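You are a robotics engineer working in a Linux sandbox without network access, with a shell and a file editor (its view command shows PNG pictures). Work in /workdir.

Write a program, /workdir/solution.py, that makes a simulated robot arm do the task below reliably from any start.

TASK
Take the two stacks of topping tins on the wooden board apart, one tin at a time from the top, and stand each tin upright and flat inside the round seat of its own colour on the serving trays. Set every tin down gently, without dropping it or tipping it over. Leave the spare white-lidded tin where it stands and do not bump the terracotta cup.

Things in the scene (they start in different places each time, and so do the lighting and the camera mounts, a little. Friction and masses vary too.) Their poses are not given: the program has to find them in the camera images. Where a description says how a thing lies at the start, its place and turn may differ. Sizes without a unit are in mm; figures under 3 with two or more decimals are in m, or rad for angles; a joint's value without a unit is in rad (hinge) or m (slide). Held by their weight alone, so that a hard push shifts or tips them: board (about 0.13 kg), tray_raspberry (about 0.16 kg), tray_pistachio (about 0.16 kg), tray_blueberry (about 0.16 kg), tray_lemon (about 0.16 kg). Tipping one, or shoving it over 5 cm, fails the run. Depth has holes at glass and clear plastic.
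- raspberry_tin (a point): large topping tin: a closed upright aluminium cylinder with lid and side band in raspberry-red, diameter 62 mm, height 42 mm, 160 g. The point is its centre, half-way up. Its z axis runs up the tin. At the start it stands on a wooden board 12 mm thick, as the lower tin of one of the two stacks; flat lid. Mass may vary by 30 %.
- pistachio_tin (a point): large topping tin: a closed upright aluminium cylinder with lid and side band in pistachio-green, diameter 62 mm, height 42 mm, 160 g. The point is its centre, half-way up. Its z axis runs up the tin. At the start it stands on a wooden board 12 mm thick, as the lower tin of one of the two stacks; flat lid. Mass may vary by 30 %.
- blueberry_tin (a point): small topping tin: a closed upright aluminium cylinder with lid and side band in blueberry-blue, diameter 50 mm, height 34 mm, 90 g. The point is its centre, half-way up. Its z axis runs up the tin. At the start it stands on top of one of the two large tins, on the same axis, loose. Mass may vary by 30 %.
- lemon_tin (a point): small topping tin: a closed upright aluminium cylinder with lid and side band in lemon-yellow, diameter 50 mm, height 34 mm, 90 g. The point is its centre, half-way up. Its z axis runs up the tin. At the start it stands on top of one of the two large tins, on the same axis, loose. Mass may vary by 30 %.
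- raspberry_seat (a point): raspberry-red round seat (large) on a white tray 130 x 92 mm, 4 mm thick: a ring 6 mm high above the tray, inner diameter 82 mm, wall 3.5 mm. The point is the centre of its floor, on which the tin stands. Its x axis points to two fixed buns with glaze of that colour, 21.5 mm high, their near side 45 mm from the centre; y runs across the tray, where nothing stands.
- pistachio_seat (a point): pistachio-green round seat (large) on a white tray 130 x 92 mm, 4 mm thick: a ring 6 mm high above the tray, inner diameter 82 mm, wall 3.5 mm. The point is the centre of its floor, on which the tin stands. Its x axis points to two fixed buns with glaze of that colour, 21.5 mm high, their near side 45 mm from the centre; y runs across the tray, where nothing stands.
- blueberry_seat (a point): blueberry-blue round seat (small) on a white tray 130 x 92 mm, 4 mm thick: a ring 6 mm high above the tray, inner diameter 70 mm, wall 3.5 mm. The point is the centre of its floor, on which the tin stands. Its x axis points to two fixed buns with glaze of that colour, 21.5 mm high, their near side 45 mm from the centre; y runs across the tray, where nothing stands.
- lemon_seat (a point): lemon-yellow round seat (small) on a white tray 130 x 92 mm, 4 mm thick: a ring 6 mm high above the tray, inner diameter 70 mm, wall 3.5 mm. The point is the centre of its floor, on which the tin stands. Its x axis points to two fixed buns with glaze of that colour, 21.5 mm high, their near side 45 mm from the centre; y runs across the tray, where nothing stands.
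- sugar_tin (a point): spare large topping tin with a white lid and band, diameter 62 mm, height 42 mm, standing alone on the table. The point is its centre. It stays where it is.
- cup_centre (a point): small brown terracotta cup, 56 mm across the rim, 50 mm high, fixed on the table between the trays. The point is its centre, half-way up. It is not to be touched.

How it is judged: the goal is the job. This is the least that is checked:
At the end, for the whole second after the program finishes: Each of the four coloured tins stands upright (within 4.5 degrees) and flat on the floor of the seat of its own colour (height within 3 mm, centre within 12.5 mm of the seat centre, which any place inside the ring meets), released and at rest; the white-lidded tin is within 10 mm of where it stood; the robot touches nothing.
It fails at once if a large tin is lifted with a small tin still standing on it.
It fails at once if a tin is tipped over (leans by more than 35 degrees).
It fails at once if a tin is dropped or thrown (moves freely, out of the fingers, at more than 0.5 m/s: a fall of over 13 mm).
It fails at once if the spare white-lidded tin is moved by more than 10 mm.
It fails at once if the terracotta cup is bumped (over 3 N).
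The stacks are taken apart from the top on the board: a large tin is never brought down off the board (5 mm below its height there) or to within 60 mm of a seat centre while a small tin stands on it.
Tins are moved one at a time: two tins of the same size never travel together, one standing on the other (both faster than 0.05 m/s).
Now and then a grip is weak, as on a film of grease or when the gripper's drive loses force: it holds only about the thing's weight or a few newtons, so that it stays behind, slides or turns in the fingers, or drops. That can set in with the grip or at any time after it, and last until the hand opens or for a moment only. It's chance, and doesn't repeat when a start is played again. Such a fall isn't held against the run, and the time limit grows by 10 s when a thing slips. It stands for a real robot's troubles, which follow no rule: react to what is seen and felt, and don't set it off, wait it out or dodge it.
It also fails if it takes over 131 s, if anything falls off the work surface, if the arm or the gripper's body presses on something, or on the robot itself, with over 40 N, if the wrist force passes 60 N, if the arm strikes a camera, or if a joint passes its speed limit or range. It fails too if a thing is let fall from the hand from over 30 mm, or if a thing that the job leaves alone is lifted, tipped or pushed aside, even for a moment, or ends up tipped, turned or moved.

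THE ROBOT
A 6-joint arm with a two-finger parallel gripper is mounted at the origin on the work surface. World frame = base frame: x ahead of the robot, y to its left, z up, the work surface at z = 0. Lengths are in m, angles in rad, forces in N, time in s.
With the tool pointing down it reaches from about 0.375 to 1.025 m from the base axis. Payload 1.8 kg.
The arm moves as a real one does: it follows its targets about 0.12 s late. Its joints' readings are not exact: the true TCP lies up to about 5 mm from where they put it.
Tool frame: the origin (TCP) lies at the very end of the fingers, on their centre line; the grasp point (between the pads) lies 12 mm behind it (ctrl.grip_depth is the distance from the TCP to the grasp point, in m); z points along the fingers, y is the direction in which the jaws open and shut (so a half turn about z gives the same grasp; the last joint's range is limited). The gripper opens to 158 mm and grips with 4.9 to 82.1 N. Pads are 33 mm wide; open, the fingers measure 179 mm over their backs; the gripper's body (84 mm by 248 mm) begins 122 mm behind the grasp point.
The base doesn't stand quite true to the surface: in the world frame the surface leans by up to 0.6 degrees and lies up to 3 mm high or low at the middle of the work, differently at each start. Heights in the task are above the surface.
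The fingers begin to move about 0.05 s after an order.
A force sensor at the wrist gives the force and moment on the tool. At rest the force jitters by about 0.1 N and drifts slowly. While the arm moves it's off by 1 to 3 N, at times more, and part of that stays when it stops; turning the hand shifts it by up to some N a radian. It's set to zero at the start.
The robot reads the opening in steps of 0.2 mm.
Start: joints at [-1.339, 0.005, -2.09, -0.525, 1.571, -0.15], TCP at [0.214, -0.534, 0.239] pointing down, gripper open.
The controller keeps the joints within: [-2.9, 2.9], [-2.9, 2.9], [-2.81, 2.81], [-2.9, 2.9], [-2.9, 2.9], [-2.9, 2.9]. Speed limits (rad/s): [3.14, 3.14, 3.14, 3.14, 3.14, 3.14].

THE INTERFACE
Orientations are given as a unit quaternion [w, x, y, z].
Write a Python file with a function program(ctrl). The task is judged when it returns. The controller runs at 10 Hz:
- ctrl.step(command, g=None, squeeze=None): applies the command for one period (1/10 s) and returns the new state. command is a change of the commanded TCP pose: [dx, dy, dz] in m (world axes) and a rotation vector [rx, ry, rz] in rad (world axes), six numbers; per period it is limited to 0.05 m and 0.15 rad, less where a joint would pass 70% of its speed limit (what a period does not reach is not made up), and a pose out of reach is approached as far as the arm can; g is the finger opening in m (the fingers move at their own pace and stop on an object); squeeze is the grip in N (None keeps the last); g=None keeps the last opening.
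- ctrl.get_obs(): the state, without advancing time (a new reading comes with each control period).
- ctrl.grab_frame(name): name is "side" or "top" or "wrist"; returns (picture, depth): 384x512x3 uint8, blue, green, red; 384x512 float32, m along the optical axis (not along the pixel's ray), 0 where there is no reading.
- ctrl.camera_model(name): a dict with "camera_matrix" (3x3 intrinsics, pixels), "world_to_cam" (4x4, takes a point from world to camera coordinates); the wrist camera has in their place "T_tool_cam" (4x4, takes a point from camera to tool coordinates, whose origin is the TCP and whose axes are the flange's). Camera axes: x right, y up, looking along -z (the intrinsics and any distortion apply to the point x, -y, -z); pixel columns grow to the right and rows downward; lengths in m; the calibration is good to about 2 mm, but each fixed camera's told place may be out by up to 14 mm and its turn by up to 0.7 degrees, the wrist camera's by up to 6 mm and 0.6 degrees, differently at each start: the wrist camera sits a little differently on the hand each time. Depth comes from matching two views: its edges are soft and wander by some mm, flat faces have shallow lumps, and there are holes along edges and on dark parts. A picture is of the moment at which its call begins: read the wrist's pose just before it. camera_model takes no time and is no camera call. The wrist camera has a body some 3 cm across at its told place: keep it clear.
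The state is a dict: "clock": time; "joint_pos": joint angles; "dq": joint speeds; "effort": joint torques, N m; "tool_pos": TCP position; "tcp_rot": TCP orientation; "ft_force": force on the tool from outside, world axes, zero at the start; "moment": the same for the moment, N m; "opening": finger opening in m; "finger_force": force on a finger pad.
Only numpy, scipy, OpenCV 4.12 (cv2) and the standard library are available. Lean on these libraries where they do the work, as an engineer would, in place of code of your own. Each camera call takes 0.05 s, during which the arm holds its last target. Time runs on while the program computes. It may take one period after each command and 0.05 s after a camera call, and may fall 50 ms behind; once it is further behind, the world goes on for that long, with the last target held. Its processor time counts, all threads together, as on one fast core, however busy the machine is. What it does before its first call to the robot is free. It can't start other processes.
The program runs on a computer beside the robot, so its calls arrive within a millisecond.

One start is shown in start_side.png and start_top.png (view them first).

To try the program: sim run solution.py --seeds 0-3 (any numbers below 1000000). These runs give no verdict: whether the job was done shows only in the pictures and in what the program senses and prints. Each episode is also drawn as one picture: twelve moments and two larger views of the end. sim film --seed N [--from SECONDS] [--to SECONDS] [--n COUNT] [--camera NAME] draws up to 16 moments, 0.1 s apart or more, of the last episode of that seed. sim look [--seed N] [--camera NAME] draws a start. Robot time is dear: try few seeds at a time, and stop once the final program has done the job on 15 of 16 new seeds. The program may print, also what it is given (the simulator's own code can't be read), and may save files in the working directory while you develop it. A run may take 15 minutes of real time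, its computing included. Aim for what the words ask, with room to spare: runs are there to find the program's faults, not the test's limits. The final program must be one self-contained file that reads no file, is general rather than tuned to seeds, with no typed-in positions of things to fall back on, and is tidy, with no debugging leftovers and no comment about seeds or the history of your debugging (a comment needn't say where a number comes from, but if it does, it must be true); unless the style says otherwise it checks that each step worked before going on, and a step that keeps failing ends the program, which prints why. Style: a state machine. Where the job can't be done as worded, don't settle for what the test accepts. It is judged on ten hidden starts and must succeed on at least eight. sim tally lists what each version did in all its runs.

View /workdir/start_side.png

View /workdir/start_top.png

```bash
cd /workdir; ls -la; sim --help; sim run --help; sim look --help; sim film --help; nproc; python3 -c "import cv2,scipy;print(cv2.__version__,scipy.__version__)"
```

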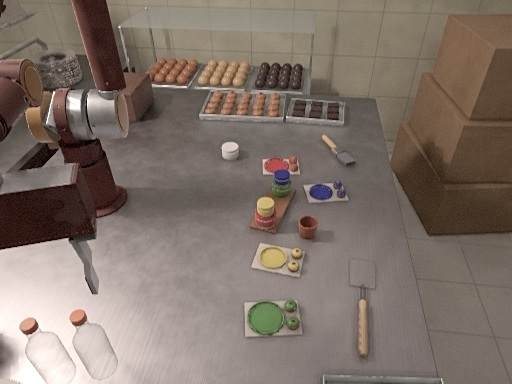

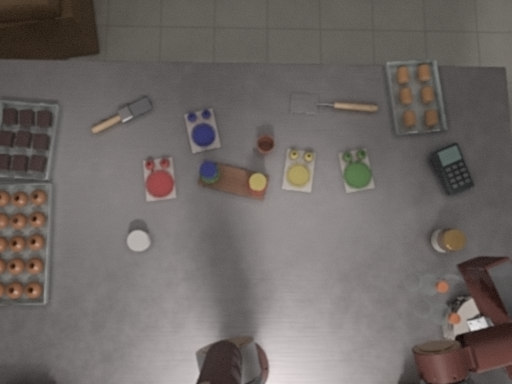

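```text
total 516
drwxr-xr-x  3 agent agent   4096 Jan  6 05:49 .
drwxr-xr-x 23 root  root    4096 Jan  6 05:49 ..
drwxr-xr-x  2 agent agent   4096 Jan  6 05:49 pics
-rw-r--r--  1 agent agent 275258 Jan  1  1970 start_side.png
-rw-r--r--  1 agent agent 236849 Jan  1  1970 start_top.png
usage: sim [-h] {run,look,film,tally} ...

positional arguments:
  {run,look,film,tally}

options:
  -h, --help            show this help message and exit
usage: sim run [-h] [--seeds SEEDS] [--film] program

positional arguments:
  program

options:
  -h, --help     show this help message and exit
  --seeds SEEDS
  --film
usage: sim look [-h] [--seed SEED] [--camera CAMERA]

options:
  -h, --help       show this help message and exit
  --seed SEED
  --camera CAMERA
usage: sim film [-h] [--seed SEED] [--from START] [--to STOP] [--n N]
                [--camera CAMERA]

options:
  -h, --help       show this help message and exit
  --seed SEED
  --from START
  --to STOP
  --n N
  --camera CAMERA
4
4.12.0 1.16.1
```

```bash
cd /workdir; for s in 1 2 3 4 5 6; do sim look --seed $s --camera top; done; sim look --seed 1 --camera wrist; ls pics
cat > probe.py <<'E'
import numpy as np, pickle, time
def program(ctrl):
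    o=ctrl.get_obs(); d={'obs':o}
    for n in ('top','side','wrist'):
        d[n]=(ctrl.grab_frame(n),ctrl.camera_model(n))
    print(o, ctrl.grip_depth)
    for n in ('top','side','wrist'): print(n,d[n][1])
    pickle.dump(d,open('data/start_%d.pkl'%(time.time()*1000),'wb'))
E
mkdir -p data; sim run probe.py --seeds 0-0; sim tally
```

```text
picture: /workdir/pics/look_1.png
picture: /workdir/pics/look_2.png
picture: /workdir/pics/look_3.png
picture: /workdir/pics/look_4.png
picture: /workdir/pics/look_5.png
picture: /workdir/pics/look_6.png
picture: /workdir/pics/look_7.png
look_1.png
look_2.png
look_3.png
look_4.png
look_5.png
look_6.png
look_7.png
seed 0: ran (1.45 s)
  peaks (forces smoothed over 0.04 s; joint_speed as a share of its limit): {'wrist_N': 0.74, 'joint_speed': 0.0}
  printed:
    {'clock': 0.0, 'joint_pos': array([-1.33943753,  0.0055834 , -2.09977284, -0.51872953,  1.57095068,
           -0.15051957]), 'dq': array([-4.14205394e-03,  7.01194272e-03, -8.78683116e-03,  6.96970200e-03,
           -5.25004673e-03, -4.07732436e-06]), 'effort': array([-5.00372615e-02, -3.81206448e+01,  2.37187742e+01, -5.38537600e+00,
           -2.49354619e-02,  1.75750893e-02]), 'tool_pos': array([ 0.21276198, -0.52688965,  0.23189309]), 'tcp_rot': array([-0.00542283,  0.82842533, -0.56004359, -0.0057661 ]), 'ft_force': array([0., 0., 0.]), 'moment': array([-2.88909522e-05, -4.06504928e-04,  2.45899059e-04]), 'finger_force': 0.0, 'opening': 0.15779400000000002} 0.0115
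    top {'camera_matrix': array([[394.98193131,   0.        , 249.92320537],
           [  0.        , 394.98193131, 195.18830945],
           [  0.        ,   0.        ,   1.        ]]), 'world_to_cam': array([[ 0.00528521, -0.99996827, -0.00596098, -0.02271081],
           [ 0.98909375,  0.00435011,  0.14722307, -0.51319164],
           [-0.14719247, -0.00667407,  0.98908535, -1.15884301],
           [ 0.        ,  0.        ,  0.        ,  1.        ]])}
    side {'camera_matrix': array([[389.2454266 ,   0.        , 258.54696326],
           [  0.        , 389.2454266 , 194.9698936 ],
           [  0.        ,   0.        ,   1.        ]]), 'world_to_cam': array([[ 0.99344362,  0.11317516, -0.01616039, -0.49424126],
           [-0.05993401,  0.6359588 ,  0.76939218, -0.01339356],
           [ 0.09735342, -0.76337919,  0.63857225, -1.26659105],
           [ 0.        ,  0.        ,  0.        ,  1.        ]])}
    wrist {'camera_matrix': array([[393.56253982,   0.        , 253.80332931],
           [  0.        , 393.56253982, 185.25067196],
           [  0.        ,   0.        ,   1.        ]]), 'T_tool_cam': array([[-1.71451013e-04,  9.76039715e-01,  2.17592385e-01,
             7.59499961e-02],
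           [ 9.99999985e-01,  1.70829233e-04,  2.16684719e-05,
            -2.35120252e-02],
           [-1.60218510e-05,  2.17592385e-01, -9.76039730e-01,
            -2.27553145e-01],
           [ 0.00000000e+00,  0.00000000e+00,  0.00000000e+00,
             1.00000000e+00]])}
1 run
version 1, probe.py: 1 runs, on seeds 0; peak wrist force 1 N, highest fall 0 mm, largest shift of a thing to be left alone 0 mm
The program as it stands hasn't run.
```

```bash
cd /workdir; python3 -c "
import cv2,numpy as np,pickle,glob
I=[cv2.imread('pics/look_%d.png'%i) for i in range(1,8)]
print([i.shape for i in I])
cv2.imwrite('m.png',np.vstack([np.hstack(I[:3]),np.hstack(I[3:6])]))
d=pickle.load(open(glob.glob('data/start*')[0],'rb'))
R=[]
for n in ('top','side','wrist'):
    im,de=d[n][0]
    v=de[de>0]
    R.append(np.vstack([im,cv2.applyColorMap(np.uint8(np.clip((de-np.percentile(v,2))/(np.percentile(v,85)-np.percentile(v,2)),0,1)*255),cv2.COLORMAP_TURBO)]))
cv2.imwrite('m2.png',np.hstack(R))
"
```

View /workdir/m.png

View /workdir/m2.png

```text
[(384, 512, 3), (384, 512, 3), (384, 512, 3), (384, 512, 3), (384, 512, 3), (384, 512, 3), (384, 512, 3)]
```

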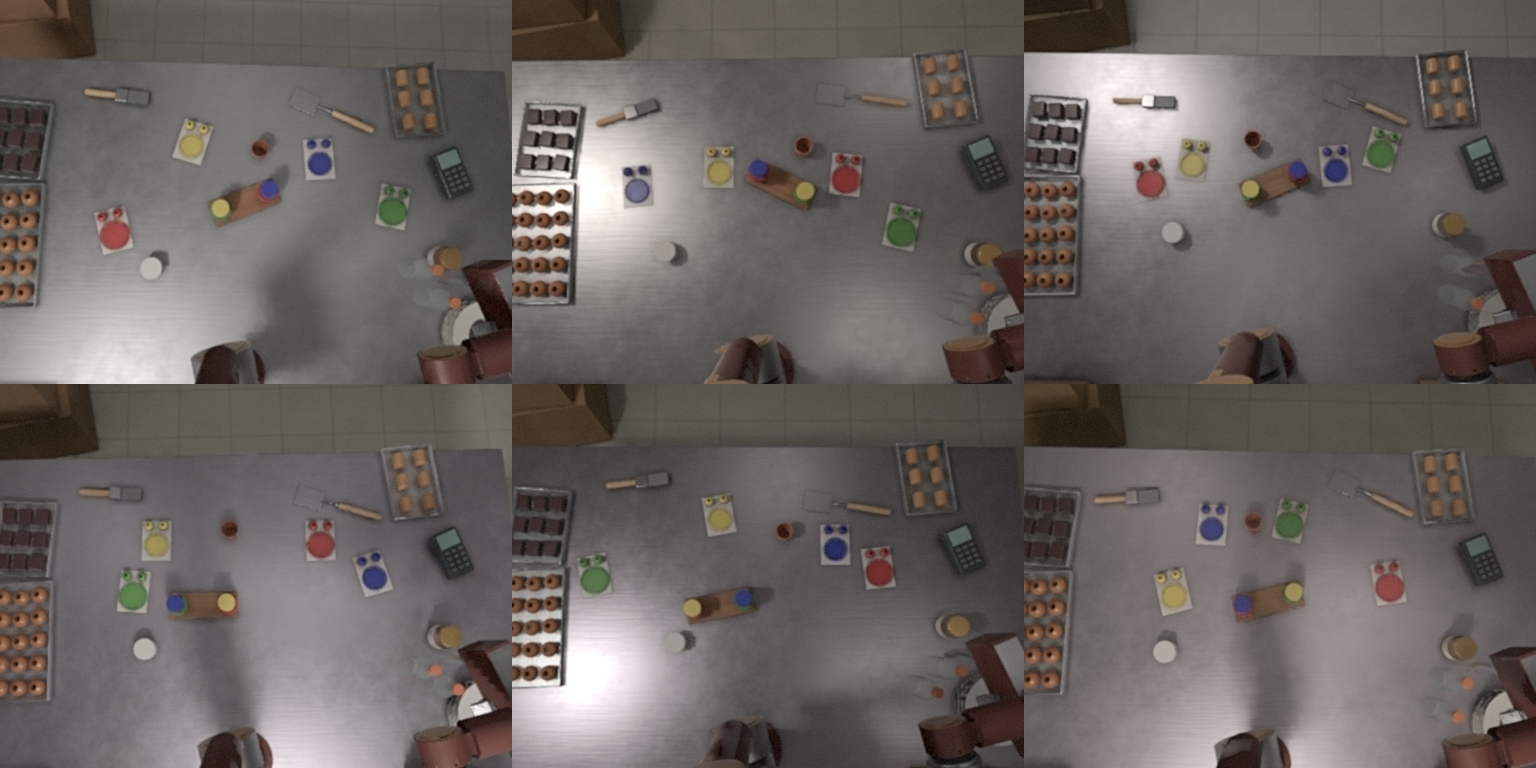

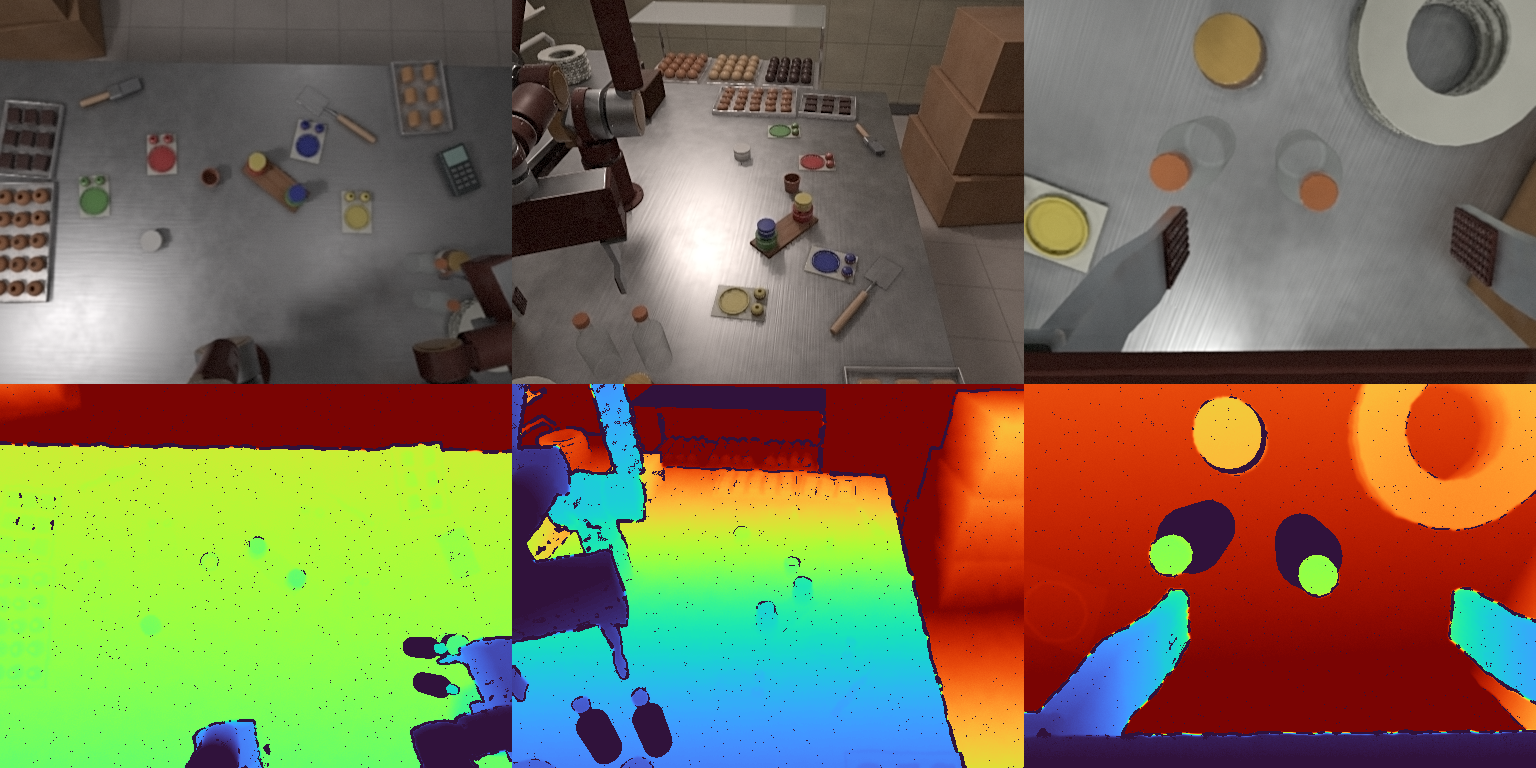

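```bash
cd /workdir; sed -i '/print/d' probe.py; sim run probe.py --seeds 1-6 | grep seed; ls data
cat > an.py <<'E'
import cv2,numpy as np,pickle,glob
def cloud(de,K,T):
    v,u=np.mgrid[:384,:512]
    P=np.stack([(u-K[0,2])/K[0,0]*de,-(v-K[1,2])/K[1,1]*de,-de],-1)
    return P@T[:3,:3].T+T[:3,3]
R=[]
for f in sorted(glob.glob('data/start*')):
    d=pickle.load(open(f,'rb'))
    (im,de),m=d['top']
    P=cloud(de,m['camera_matrix'],np.linalg.inv(m['world_to_cam']))
    s=(de>0)&(abs(P[...,2])<0.04)&(P[...,0]>0.2)&(abs(P[...,1])<.55)
    A=np.c_[P[s][:,:2],np.ones(s.sum())];z=P[s][:,2];k=np.ones(len(z),bool)
    for t in (.01,.005,.004):
        c=np.linalg.lstsq(A[k],z[k],rcond=None)[0];k=abs(A@c-z)<t
    h=P[...,2]-P[...,:2]@c[:2]-c[2]
    print(c,np.std((A@c-z)[k]), d['obs']['tool_pos'])
    hs=cv2.cvtColor(cv2.GaussianBlur(im,(3,3),0),cv2.COLOR_BGR2HSV)
    hv=hs.copy();hv[...,2]=255;hv[...,1]=np.clip(hs[...,1]*1.5,0,255)
    R.append(np.hstack([im,cv2.cvtColor(hv,cv2.COLOR_HSV2BGR),cv2.applyColorMap(np.uint8(np.clip((h+.01)/.12,0,1)*255*(de>0)),cv2.COLORMAP_TURBO)])[60:320])
    (im,de),m=d['wrist']
    from scipy.spatial.transform import Rotation as Ro
    o=d['obs'];T=np.eye(4);T[:3,:3]=Ro.from_quat(o['tcp_rot'],scalar_first=True).as_matrix();T[:3,3]=o['tool_pos']
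    P=cloud(de,m['camera_matrix'],T@m['T_tool_cam']); print(m['T_tool_cam'][:3,3])
    if len(R)==1:
        for u,v in((146,170),(294,190),(205,48),(370,50),(250,280)): print(P[v,u])
        Q=cloud(de,m['camera_matrix'],m['T_tool_cam'])
        for z0 in np.arange(-.13,.01,.01):
            k=(de>0)&(abs(Q[...,2]-z0)<.002)&(Q[...,1]<0); k[345:]=0
            if k.sum(): print(round(z0,3),np.percentile(Q[k][:,:2],[2,98],axis=0).T.round(4).tolist())
cv2.imwrite('m.png',np.vstack(R[:4]))
E
python3 an.py
```

View /workdir/m.png

```text
seed 1: ran (1.45 s)
seed 2: ran (1.45 s)
seed 3: ran (1.45 s)
seed 4: ran (1.45 s)
seed 5: ran (1.45 s)
seed 6: ran (1.45 s)
start_1799214585668.pkl
start_1799214650873.pkl
start_1799214651118.pkl
start_1799214651181.pkl
start_1799214651274.pkl
start_1799214653781.pkl
start_1799214654286.pkl
[-0.00449774  0.00542115  0.00987825] 0.002016369910821646 [ 0.21276198 -0.52688965  0.23189309]
[ 0.07595    -0.02351203 -0.22755315]
[ 0.31406464 -0.51424162  0.18938477]
[ 0.2123625  -0.53906914  0.18724307]
[ 0.319048   -0.61026359  0.08708853]
[ 0.17657607 -0.66777574  0.06587935]
[ 0.18216725 -0.37296576 -0.00044202]
-0.13 [[0.0085, 0.0145], [-0.0887, -0.0791]]
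-0.12 [[0.0023, 0.0142], [-0.0919, -0.0801]]
-0.11 [[-0.0044, 0.0142], [-0.0912, -0.0813]]
-0.1 [[-0.0108, 0.0141], [-0.0923, -0.0824]]
-0.09 [[-0.0158, 0.0141], [-0.0943, -0.0835]]
-0.08 [[-0.0173, 0.0137], [-0.0933, -0.0832]]
-0.07 [[-0.0195, 0.0136], [-0.0921, -0.081]]
-0.06 [[-0.0219, 0.0136], [-0.0904, -0.0791]]
-0.05 [[-0.0204, 0.0137], [-0.0907, -0.0782]]
-0.04 [[-0.0185, 0.0137], [-0.0923, -0.0763]]
-0.03 [[-0.03, 0.0135], [-0.0916, -0.0767]]
-0.02 [[-0.0157, 0.0139], [-0.0935, -0.0768]]
-0.01 [[-0.0337, 0.0137], [-0.1037, -0.0771]]
-0.0 [[-0.0171, 0.0119], [-0.0926, -0.0785]]
0.01 [[-0.0328, 0.0085], [-0.142, -0.0813]]
[0.00344061 0.00966278 0.00666523] 0.002012717896346752 [ 0.21384965 -0.53147792  0.23705707]
[ 0.07595202 -0.02352363 -0.22754651]
[-0.00873895  0.00039692 -0.01051841] 0.0020395564573825998 [ 0.21374434 -0.53150159  0.23704793]
[ 0.07594946 -0.02351199 -0.22755175]
[-0.0104513   0.00846907 -0.00643837] 0.002018846027112858 [ 0.21373089 -0.53150845  0.23704886]
[ 0.07595028 -0.02351429 -0.22755151]
[ 0.00609106 -0.00619463 -0.00086353] 0.002027486990185672 [ 0.21389314 -0.53146206  0.23705448]
[ 0.07595128 -0.02351578 -0.2275526 ]
[-0.00066493  0.00803535 -0.01347206] 0.0020364748067953097 [ 0.21278007 -0.52685844  0.23187319]
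[ 0.07595205 -0.02352243 -0.22754781]
[-0.00418554 -0.00569072  0.00514989] 0.0020014802577840037 [ 0.21374184 -0.53150311  0.2370536 ]
[ 0.07595061 -0.02351427 -0.22755241]
```

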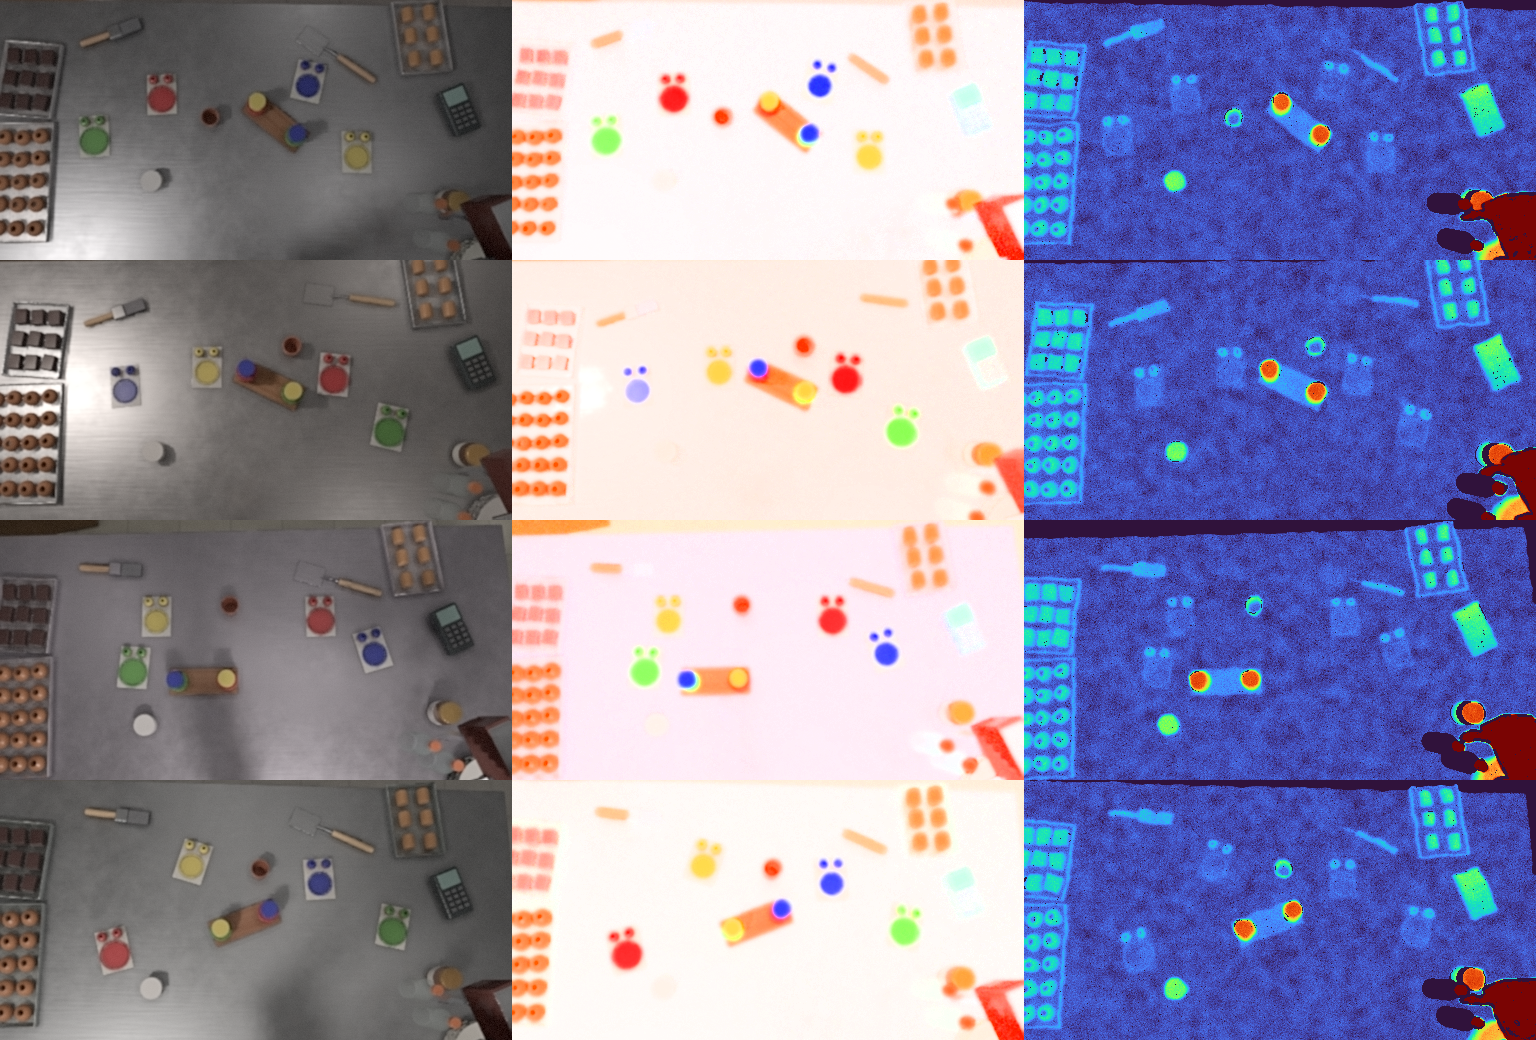

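```bash
cd /workdir; cat > probe.py <<'E'
import numpy as np, pickle, time, cv2
from scipy.spatial.transform import Rotation as Ro
def cloud(de,K,T):
    v,u=np.mgrid[:384,:512]
    P=np.stack([(u-K[0,2])/K[0,0]*de,-(v-K[1,2])/K[1,1]*de,-de],-1)
    return P@T[:3,:3].T+T[:3,3]
def down(y): return Ro.from_euler('z',y)*Ro.from_euler('x',np.pi)
def program(ctrl):
    F=[];o=ctrl.get_obs()
    S={'p':o['tool_pos'].copy(),'R':Ro.from_quat(o['tcp_rot'],scalar_first=True)}
    def rep(t):
        o=ctrl.get_obs();R=Ro.from_quat(o['tcp_rot'],scalar_first=True)
        print(t,round(o['clock'],2),((o['tool_pos']-S['p'])*1e3).round(1),np.degrees((R*S['R'].inv()).as_rotvec()).round(2),o['ft_force'].round(1),round(o['opening'],4),round(o['finger_force'],1))
    def move(p,R,T,g=None,w=5):
        n=int(T*10);d=np.array(p)-S['p'];r=(R*S['R'].inv()).as_rotvec()
        t=np.linspace(0,1,n+1);s=np.diff(t*t*(3-2*t))
        for k in s: ctrl.step(np.r_[d*k,r*k],g=g)
        S['p']=np.array(p,float);S['R']=R
        for i in range(w):
            rep('settle');ctrl.step(np.zeros(6))
    def shot(n='wrist'):
        o=ctrl.get_obs();f=ctrl.grab_frame(n);m=ctrl.camera_model(n);F.append((o,f,m))
        if n=='wrist':
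            T=np.eye(4);T[:3,:3]=Ro.from_quat(o['tcp_rot'],scalar_first=True).as_matrix();T[:3,3]=o['tool_pos'];T=T@m['T_tool_cam']
        else: T=np.linalg.inv(m['world_to_cam'])
        P=cloud(f[1],m['camera_matrix'],T);h=cv2.cvtColor(f[0],cv2.COLOR_BGR2HSV)
        b=(abs(h[...,0].astype(int)-118)<12)&(h[...,1]>90)&(f[1]>0)
        k=b&(P[...,2]>.06);k&=P[...,2]>np.median(P[k][:,2])-.004 if k.any() else False
        return np.median(P[k],0),np.median(P[b&(P[...,2]<.025)],0)
    for i in range(4): ctrl.step(np.zeros(6));rep('start')
    tin,seat=shot('top');print(tin,seat)
    move([tin[0],tin[1],.27],down(-.8),2.5,w=3)
    move([tin[0],tin[1],.14],down(-1.4),1.0,w=3);print(shot()[0])
    move([tin[0],tin[1],.14],down(0),1.7);tin=shot()[0];print(tin)
    move(tin-[0,0,.019],down(0),1.2,g=.085,w=3);shot()
    for i in range(10): ctrl.step(np.zeros(6),g=0,squeeze=20);rep('close')
    shot()
    move(tin+[0,0,.02],down(0),.8,w=3);shot()
    move(tin-[0,0,.015],down(0),.8,w=3)
    for i in range(12):
        ctrl.step([0,0,-.001,0,0,0]);S['p'][2]-=.001;rep('down')
        if ctrl.get_obs()['ft_force'][2]>6:break
    for i in range(6): ctrl.step(np.zeros(6),g=.085);rep('open')
    move(tin+[0,0,.04],down(0),.8,w=0)
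    move([seat[0],seat[1],.13],down(0),1.5,w=4);shot()
    pickle.dump(F,open('data/probe.pkl','wb'))
E
sim run probe.py --seeds 2-2
python3 -c "
import cv2,numpy as np,pickle
F=pickle.load(open('data/probe.pkl','rb'))[1:]
I=[f[1][0] for f in F];D=[cv2.applyColorMap(np.uint8(np.clip((f[1][1]-.17)/.22,0,1)*255),cv2.COLORMAP_TURBO) for f in F]
cv2.imwrite('m.png',np.vstack([np.hstack(I[:3]),np.hstack(I[3:6]),np.hstack([D[1],D[4],D[5]])]))"
```

View /workdir/m.png

```text
seed 2: ran (17.05 s)
  peaks (forces smoothed over 0.04 s; joint_speed as a share of its limit): {'wrist_N': 8.61, 'joint_speed': 0.39}
  printed:
    numpy/_core/fromnumeric.py:3860: RuntimeWarning: Mean of empty slice.
      return _methods._mean(a, axis=axis, dtype=dtype,
    numpy/_core/_methods.py:136: RuntimeWarning: invalid value encountered in divide
      ret = um.true_divide(
    start 0.1 [ 0. -0.  0.] [-0. -0.  0.] [ 0.1 -0.  -0.2] 0.1578 0.0
    start 0.2 [-0.  -0.1  0.1] [-0.01  0.   -0.  ] [-0.2 -0.3 -0.2] 0.1578 0.0
    start 0.3 [ 0.  -0.1  0.1] [-0.01 -0.    0.  ] [ 0.  -0.2 -0.1] 0.1578 0.0
    start 0.4 [ 0.  -0.1  0.1] [-0.01 -0.   -0.  ] [ 0.1 -0.2 -0.1] 0.1578 0.0
    [0.57866719 0.01969379 0.09722635] [0.59728008 0.38670582 0.02251315]
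    settle 2.95 [-3.4 -5.3  2. ] [-0.25 -0.37 -0.09] [0.9 1.3 0.2] 0.1578 0.0
    settle 3.05 [-0.6 -2.5  1.7] [-0.3  -0.32  0.01] [0.7 0.5 0.1] 0.1578 0.0
    settle 3.15 [ 0.2 -2.3  1.6] [-0.33 -0.3  -0.01] [0.5 0.4 0.1] 0.1578 0.0
    settle 4.25 [ 2.  -3.   8.1] [-0.37  0.1   1.61] [ 0.4 -0.1 -0.9] 0.1578 0.0
    settle 4.35 [ 2.  -3.   3.3] [-0.38  0.07  0.34] [ 0.  -0.3 -0.9] 0.1578 0.0
    settle 4.45 [ 2.1 -2.5  2.8] [-0.39 -0.06  0.05] [0.1 0.1 0.3] 0.1578 0.0
    [0.56974085 0.01947987 0.08377243]
    settle 6.3 [ 0.1 -1.1  0.4] [-0.26 -0.26 -1.37] [ 0.4  1.5 -0.2] 0.1578 0.0
    settle 6.4 [ 0.1 -0.7  0.4] [-0.2  -0.26 -0.23] [-0.4  1.6 -0.2] 0.1578 0.0
    settle 6.5 [ 0.  -0.5  0.3] [-0.15 -0.26  0.08] [-0.5  1.6 -0.2] 0.1578 0.0
    settle 6.6 [ 0.  -0.2  0.3] [-0.11 -0.26  0.16] [-0.6  1.6 -0.1] 0.1578 0.0
    settle 6.7 [-0.  -0.2  0.2] [-0.09 -0.26  0.19] [-0.3  1.8 -0.1] 0.1578 0.0
    [0.56949299 0.01602086 0.08377571]
    settle 8.05 [ 0.6 -2.   3.4] [-0.06 -0.34 -0.01] [-0.1  2.3 -0.1] 0.085 0.0
    settle 8.15 [ 0.4 -2.1  1.7] [-0.06 -0.36 -0.01] [-0.2  1.9  0. ] 0.085 0.0
    settle 8.25 [ 0.8 -2.1  1.8] [-0.07 -0.43 -0.  ] [-0.4  2.1  0.2] 0.085 0.0
    close 8.5 [ 0.9 -2.2  1.8] [-0.08 -0.45 -0.  ] [-0.2  1.9  0.1] 0.0784 0.0
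    close 8.6 [ 0.8 -1.8  1.8] [-0.02 -0.44 -0.  ] [ 0.   2.8 -0.3] 0.0524 0.0
    close 8.7 [ 0.8 -2.   1.8] [-0.05 -0.45 -0.  ] [0.1 1.7 0.3] 0.0495 20.0
    close 8.8 [ 0.7 -2.   1.8] [-0.04 -0.44 -0.  ] [-0.4  1.8  1.3] 0.0495 20.0
    close 8.9 [ 0.7 -2.   1.8] [-0.04 -0.44 -0.  ] [-0.2  1.9  1. ] 0.0495 20.0
    close 9.0 [ 0.7 -2.   1.8] [-0.05 -0.44 -0.  ] [-0.2  1.8  1.1] 0.0495 20.0
    close 9.1 [ 0.7 -2.   1.8] [-0.05 -0.44 -0.  ] [-0.2  1.8  1. ] 0.0495 20.0
    close 9.2 [ 0.7 -2.   1.8] [-0.05 -0.44 -0.  ] [-0.3  1.8  1.1] 0.0495 20.0
    close 9.3 [ 0.7 -2.   1.8] [-0.05 -0.44 -0.  ] [-0.2  1.7  1. ] 0.0495 20.0
    close 9.4 [ 0.7 -2.   1.8] [-0.05 -0.45 -0.  ] [-0.2  1.8  1.1] 0.0495 20.0
    settle 10.25 [ 0.3 -1.9 -0.9] [-0.05 -0.44  0.  ] [-0.4  1.2 -0.2] 0.0495 20.0
    settle 10.35 [ 0.4 -2.   1.2] [-0.06 -0.44 -0.  ] [-0.3  1.8 -0.5] 0.0495 20.0
    settle 10.45 [ 0.1 -1.9  1.2] [-0.04 -0.36 -0.  ] [-0.2  1.9 -0.9] 0.0495 20.0
    settle 11.4 [ 0.4 -2.   3.4] [-0.04 -0.33 -0.01] [-0.3  1.7 -0.8] 0.0495 20.0
    settle 11.5 [ 0.3 -2.   1.6] [-0.04 -0.34 -0.  ] [-0.4  1.8 -1. ] 0.0495 20.0
    settle 11.6 [ 0.7 -2.   1.6] [-0.05 -0.41 -0.  ] [-0.4  1.8 -0.7] 0.0495 20.0
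    down 11.8 [ 0.8 -2.   2.7] [-0.05 -0.43 -0.  ] [-0.4  2.  -0.5] 0.0495 20.0
    down 11.9 [ 1.  -2.1  3.1] [-0.06 -0.47 -0.  ] [-0.2  1.7 -0.1] 0.0495 20.0
    down 12.0 [ 0.3 -1.9  2.5] [-0.04 -0.38  0.  ] [-0.2  1.9 -0.4] 0.0495 20.0
    down 12.1 [ 0.4 -2.   2.6] [-0.05 -0.39 -0.  ] [-0.   1.9 -0.7] 0.0495 20.0
    down 12.2 [ 0.6 -2.   2.8] [-0.05 -0.43 -0.  ] [-0.1  1.7  1.2] 0.0495 20.0
    down 12.3 [ 1.8 -2.1  3.7] [-0.06 -0.59 -0.  ] [-1.   1.9  4.6] 0.0495 20.0
    down 12.4 [ 2.9 -2.2  4.7] [-0.07 -0.74  0.  ] [-1.6  2.1  8.3] 0.0495 20.0
    open 12.5 [ 2.3 -2.3  3.2] [-0.09 -0.63 -0.  ] [1.  1.1 0.6] 0.0561 0.0
    open 12.6 [-0.4 -1.9  0.7] [-0.06 -0.31  0.  ] [-0.9  1.9 -0.8] 0.0788 0.0
    open 12.7 [ 0.2 -2.2  1.2] [-0.08 -0.38 -0.01] [-0.1  1.1  0.8] 0.0843 0.0
    open 12.8 [-0.2 -2.   0.9] [-0.06 -0.34  0.  ] [-0.4  2.3 -0.1] 0.085 0.0
    open 12.9 [ 0.  -2.1  1. ] [-0.07 -0.36 -0.  ] [-0.5  1.9  0.2] 0.085 0.0
    open 13.0 [-0.  -2.1  1. ] [-0.07 -0.35 -0.01] [-0.3  1.5  0. ] 0.085 0.0
    settle 15.3 [  0.5 -10.5   2.6] [ 0.07 -0.47 -0.01] [-0.3  3.9  0.6] 0.085 0.0
    settle 15.4 [ 0.5 -4.2  1.9] [-0.01 -0.41 -0.01] [-0.   2.9  0.5] 0.085 0.0
    settle 15.5 [ 0.5 -3.4  1.5] [-0.09 -0.38 -0.05] [-0.3  2.2  0.4] 0.085 0.0
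    settle 15.6 [ 0.6 -3.2  1.5] [-0.09 -0.39 -0.07] [-0.5  1.9  0.4] 0.085 0.0
seed 2 drawn, picture: /workdir/pics/film_8_2.png
1 run
```

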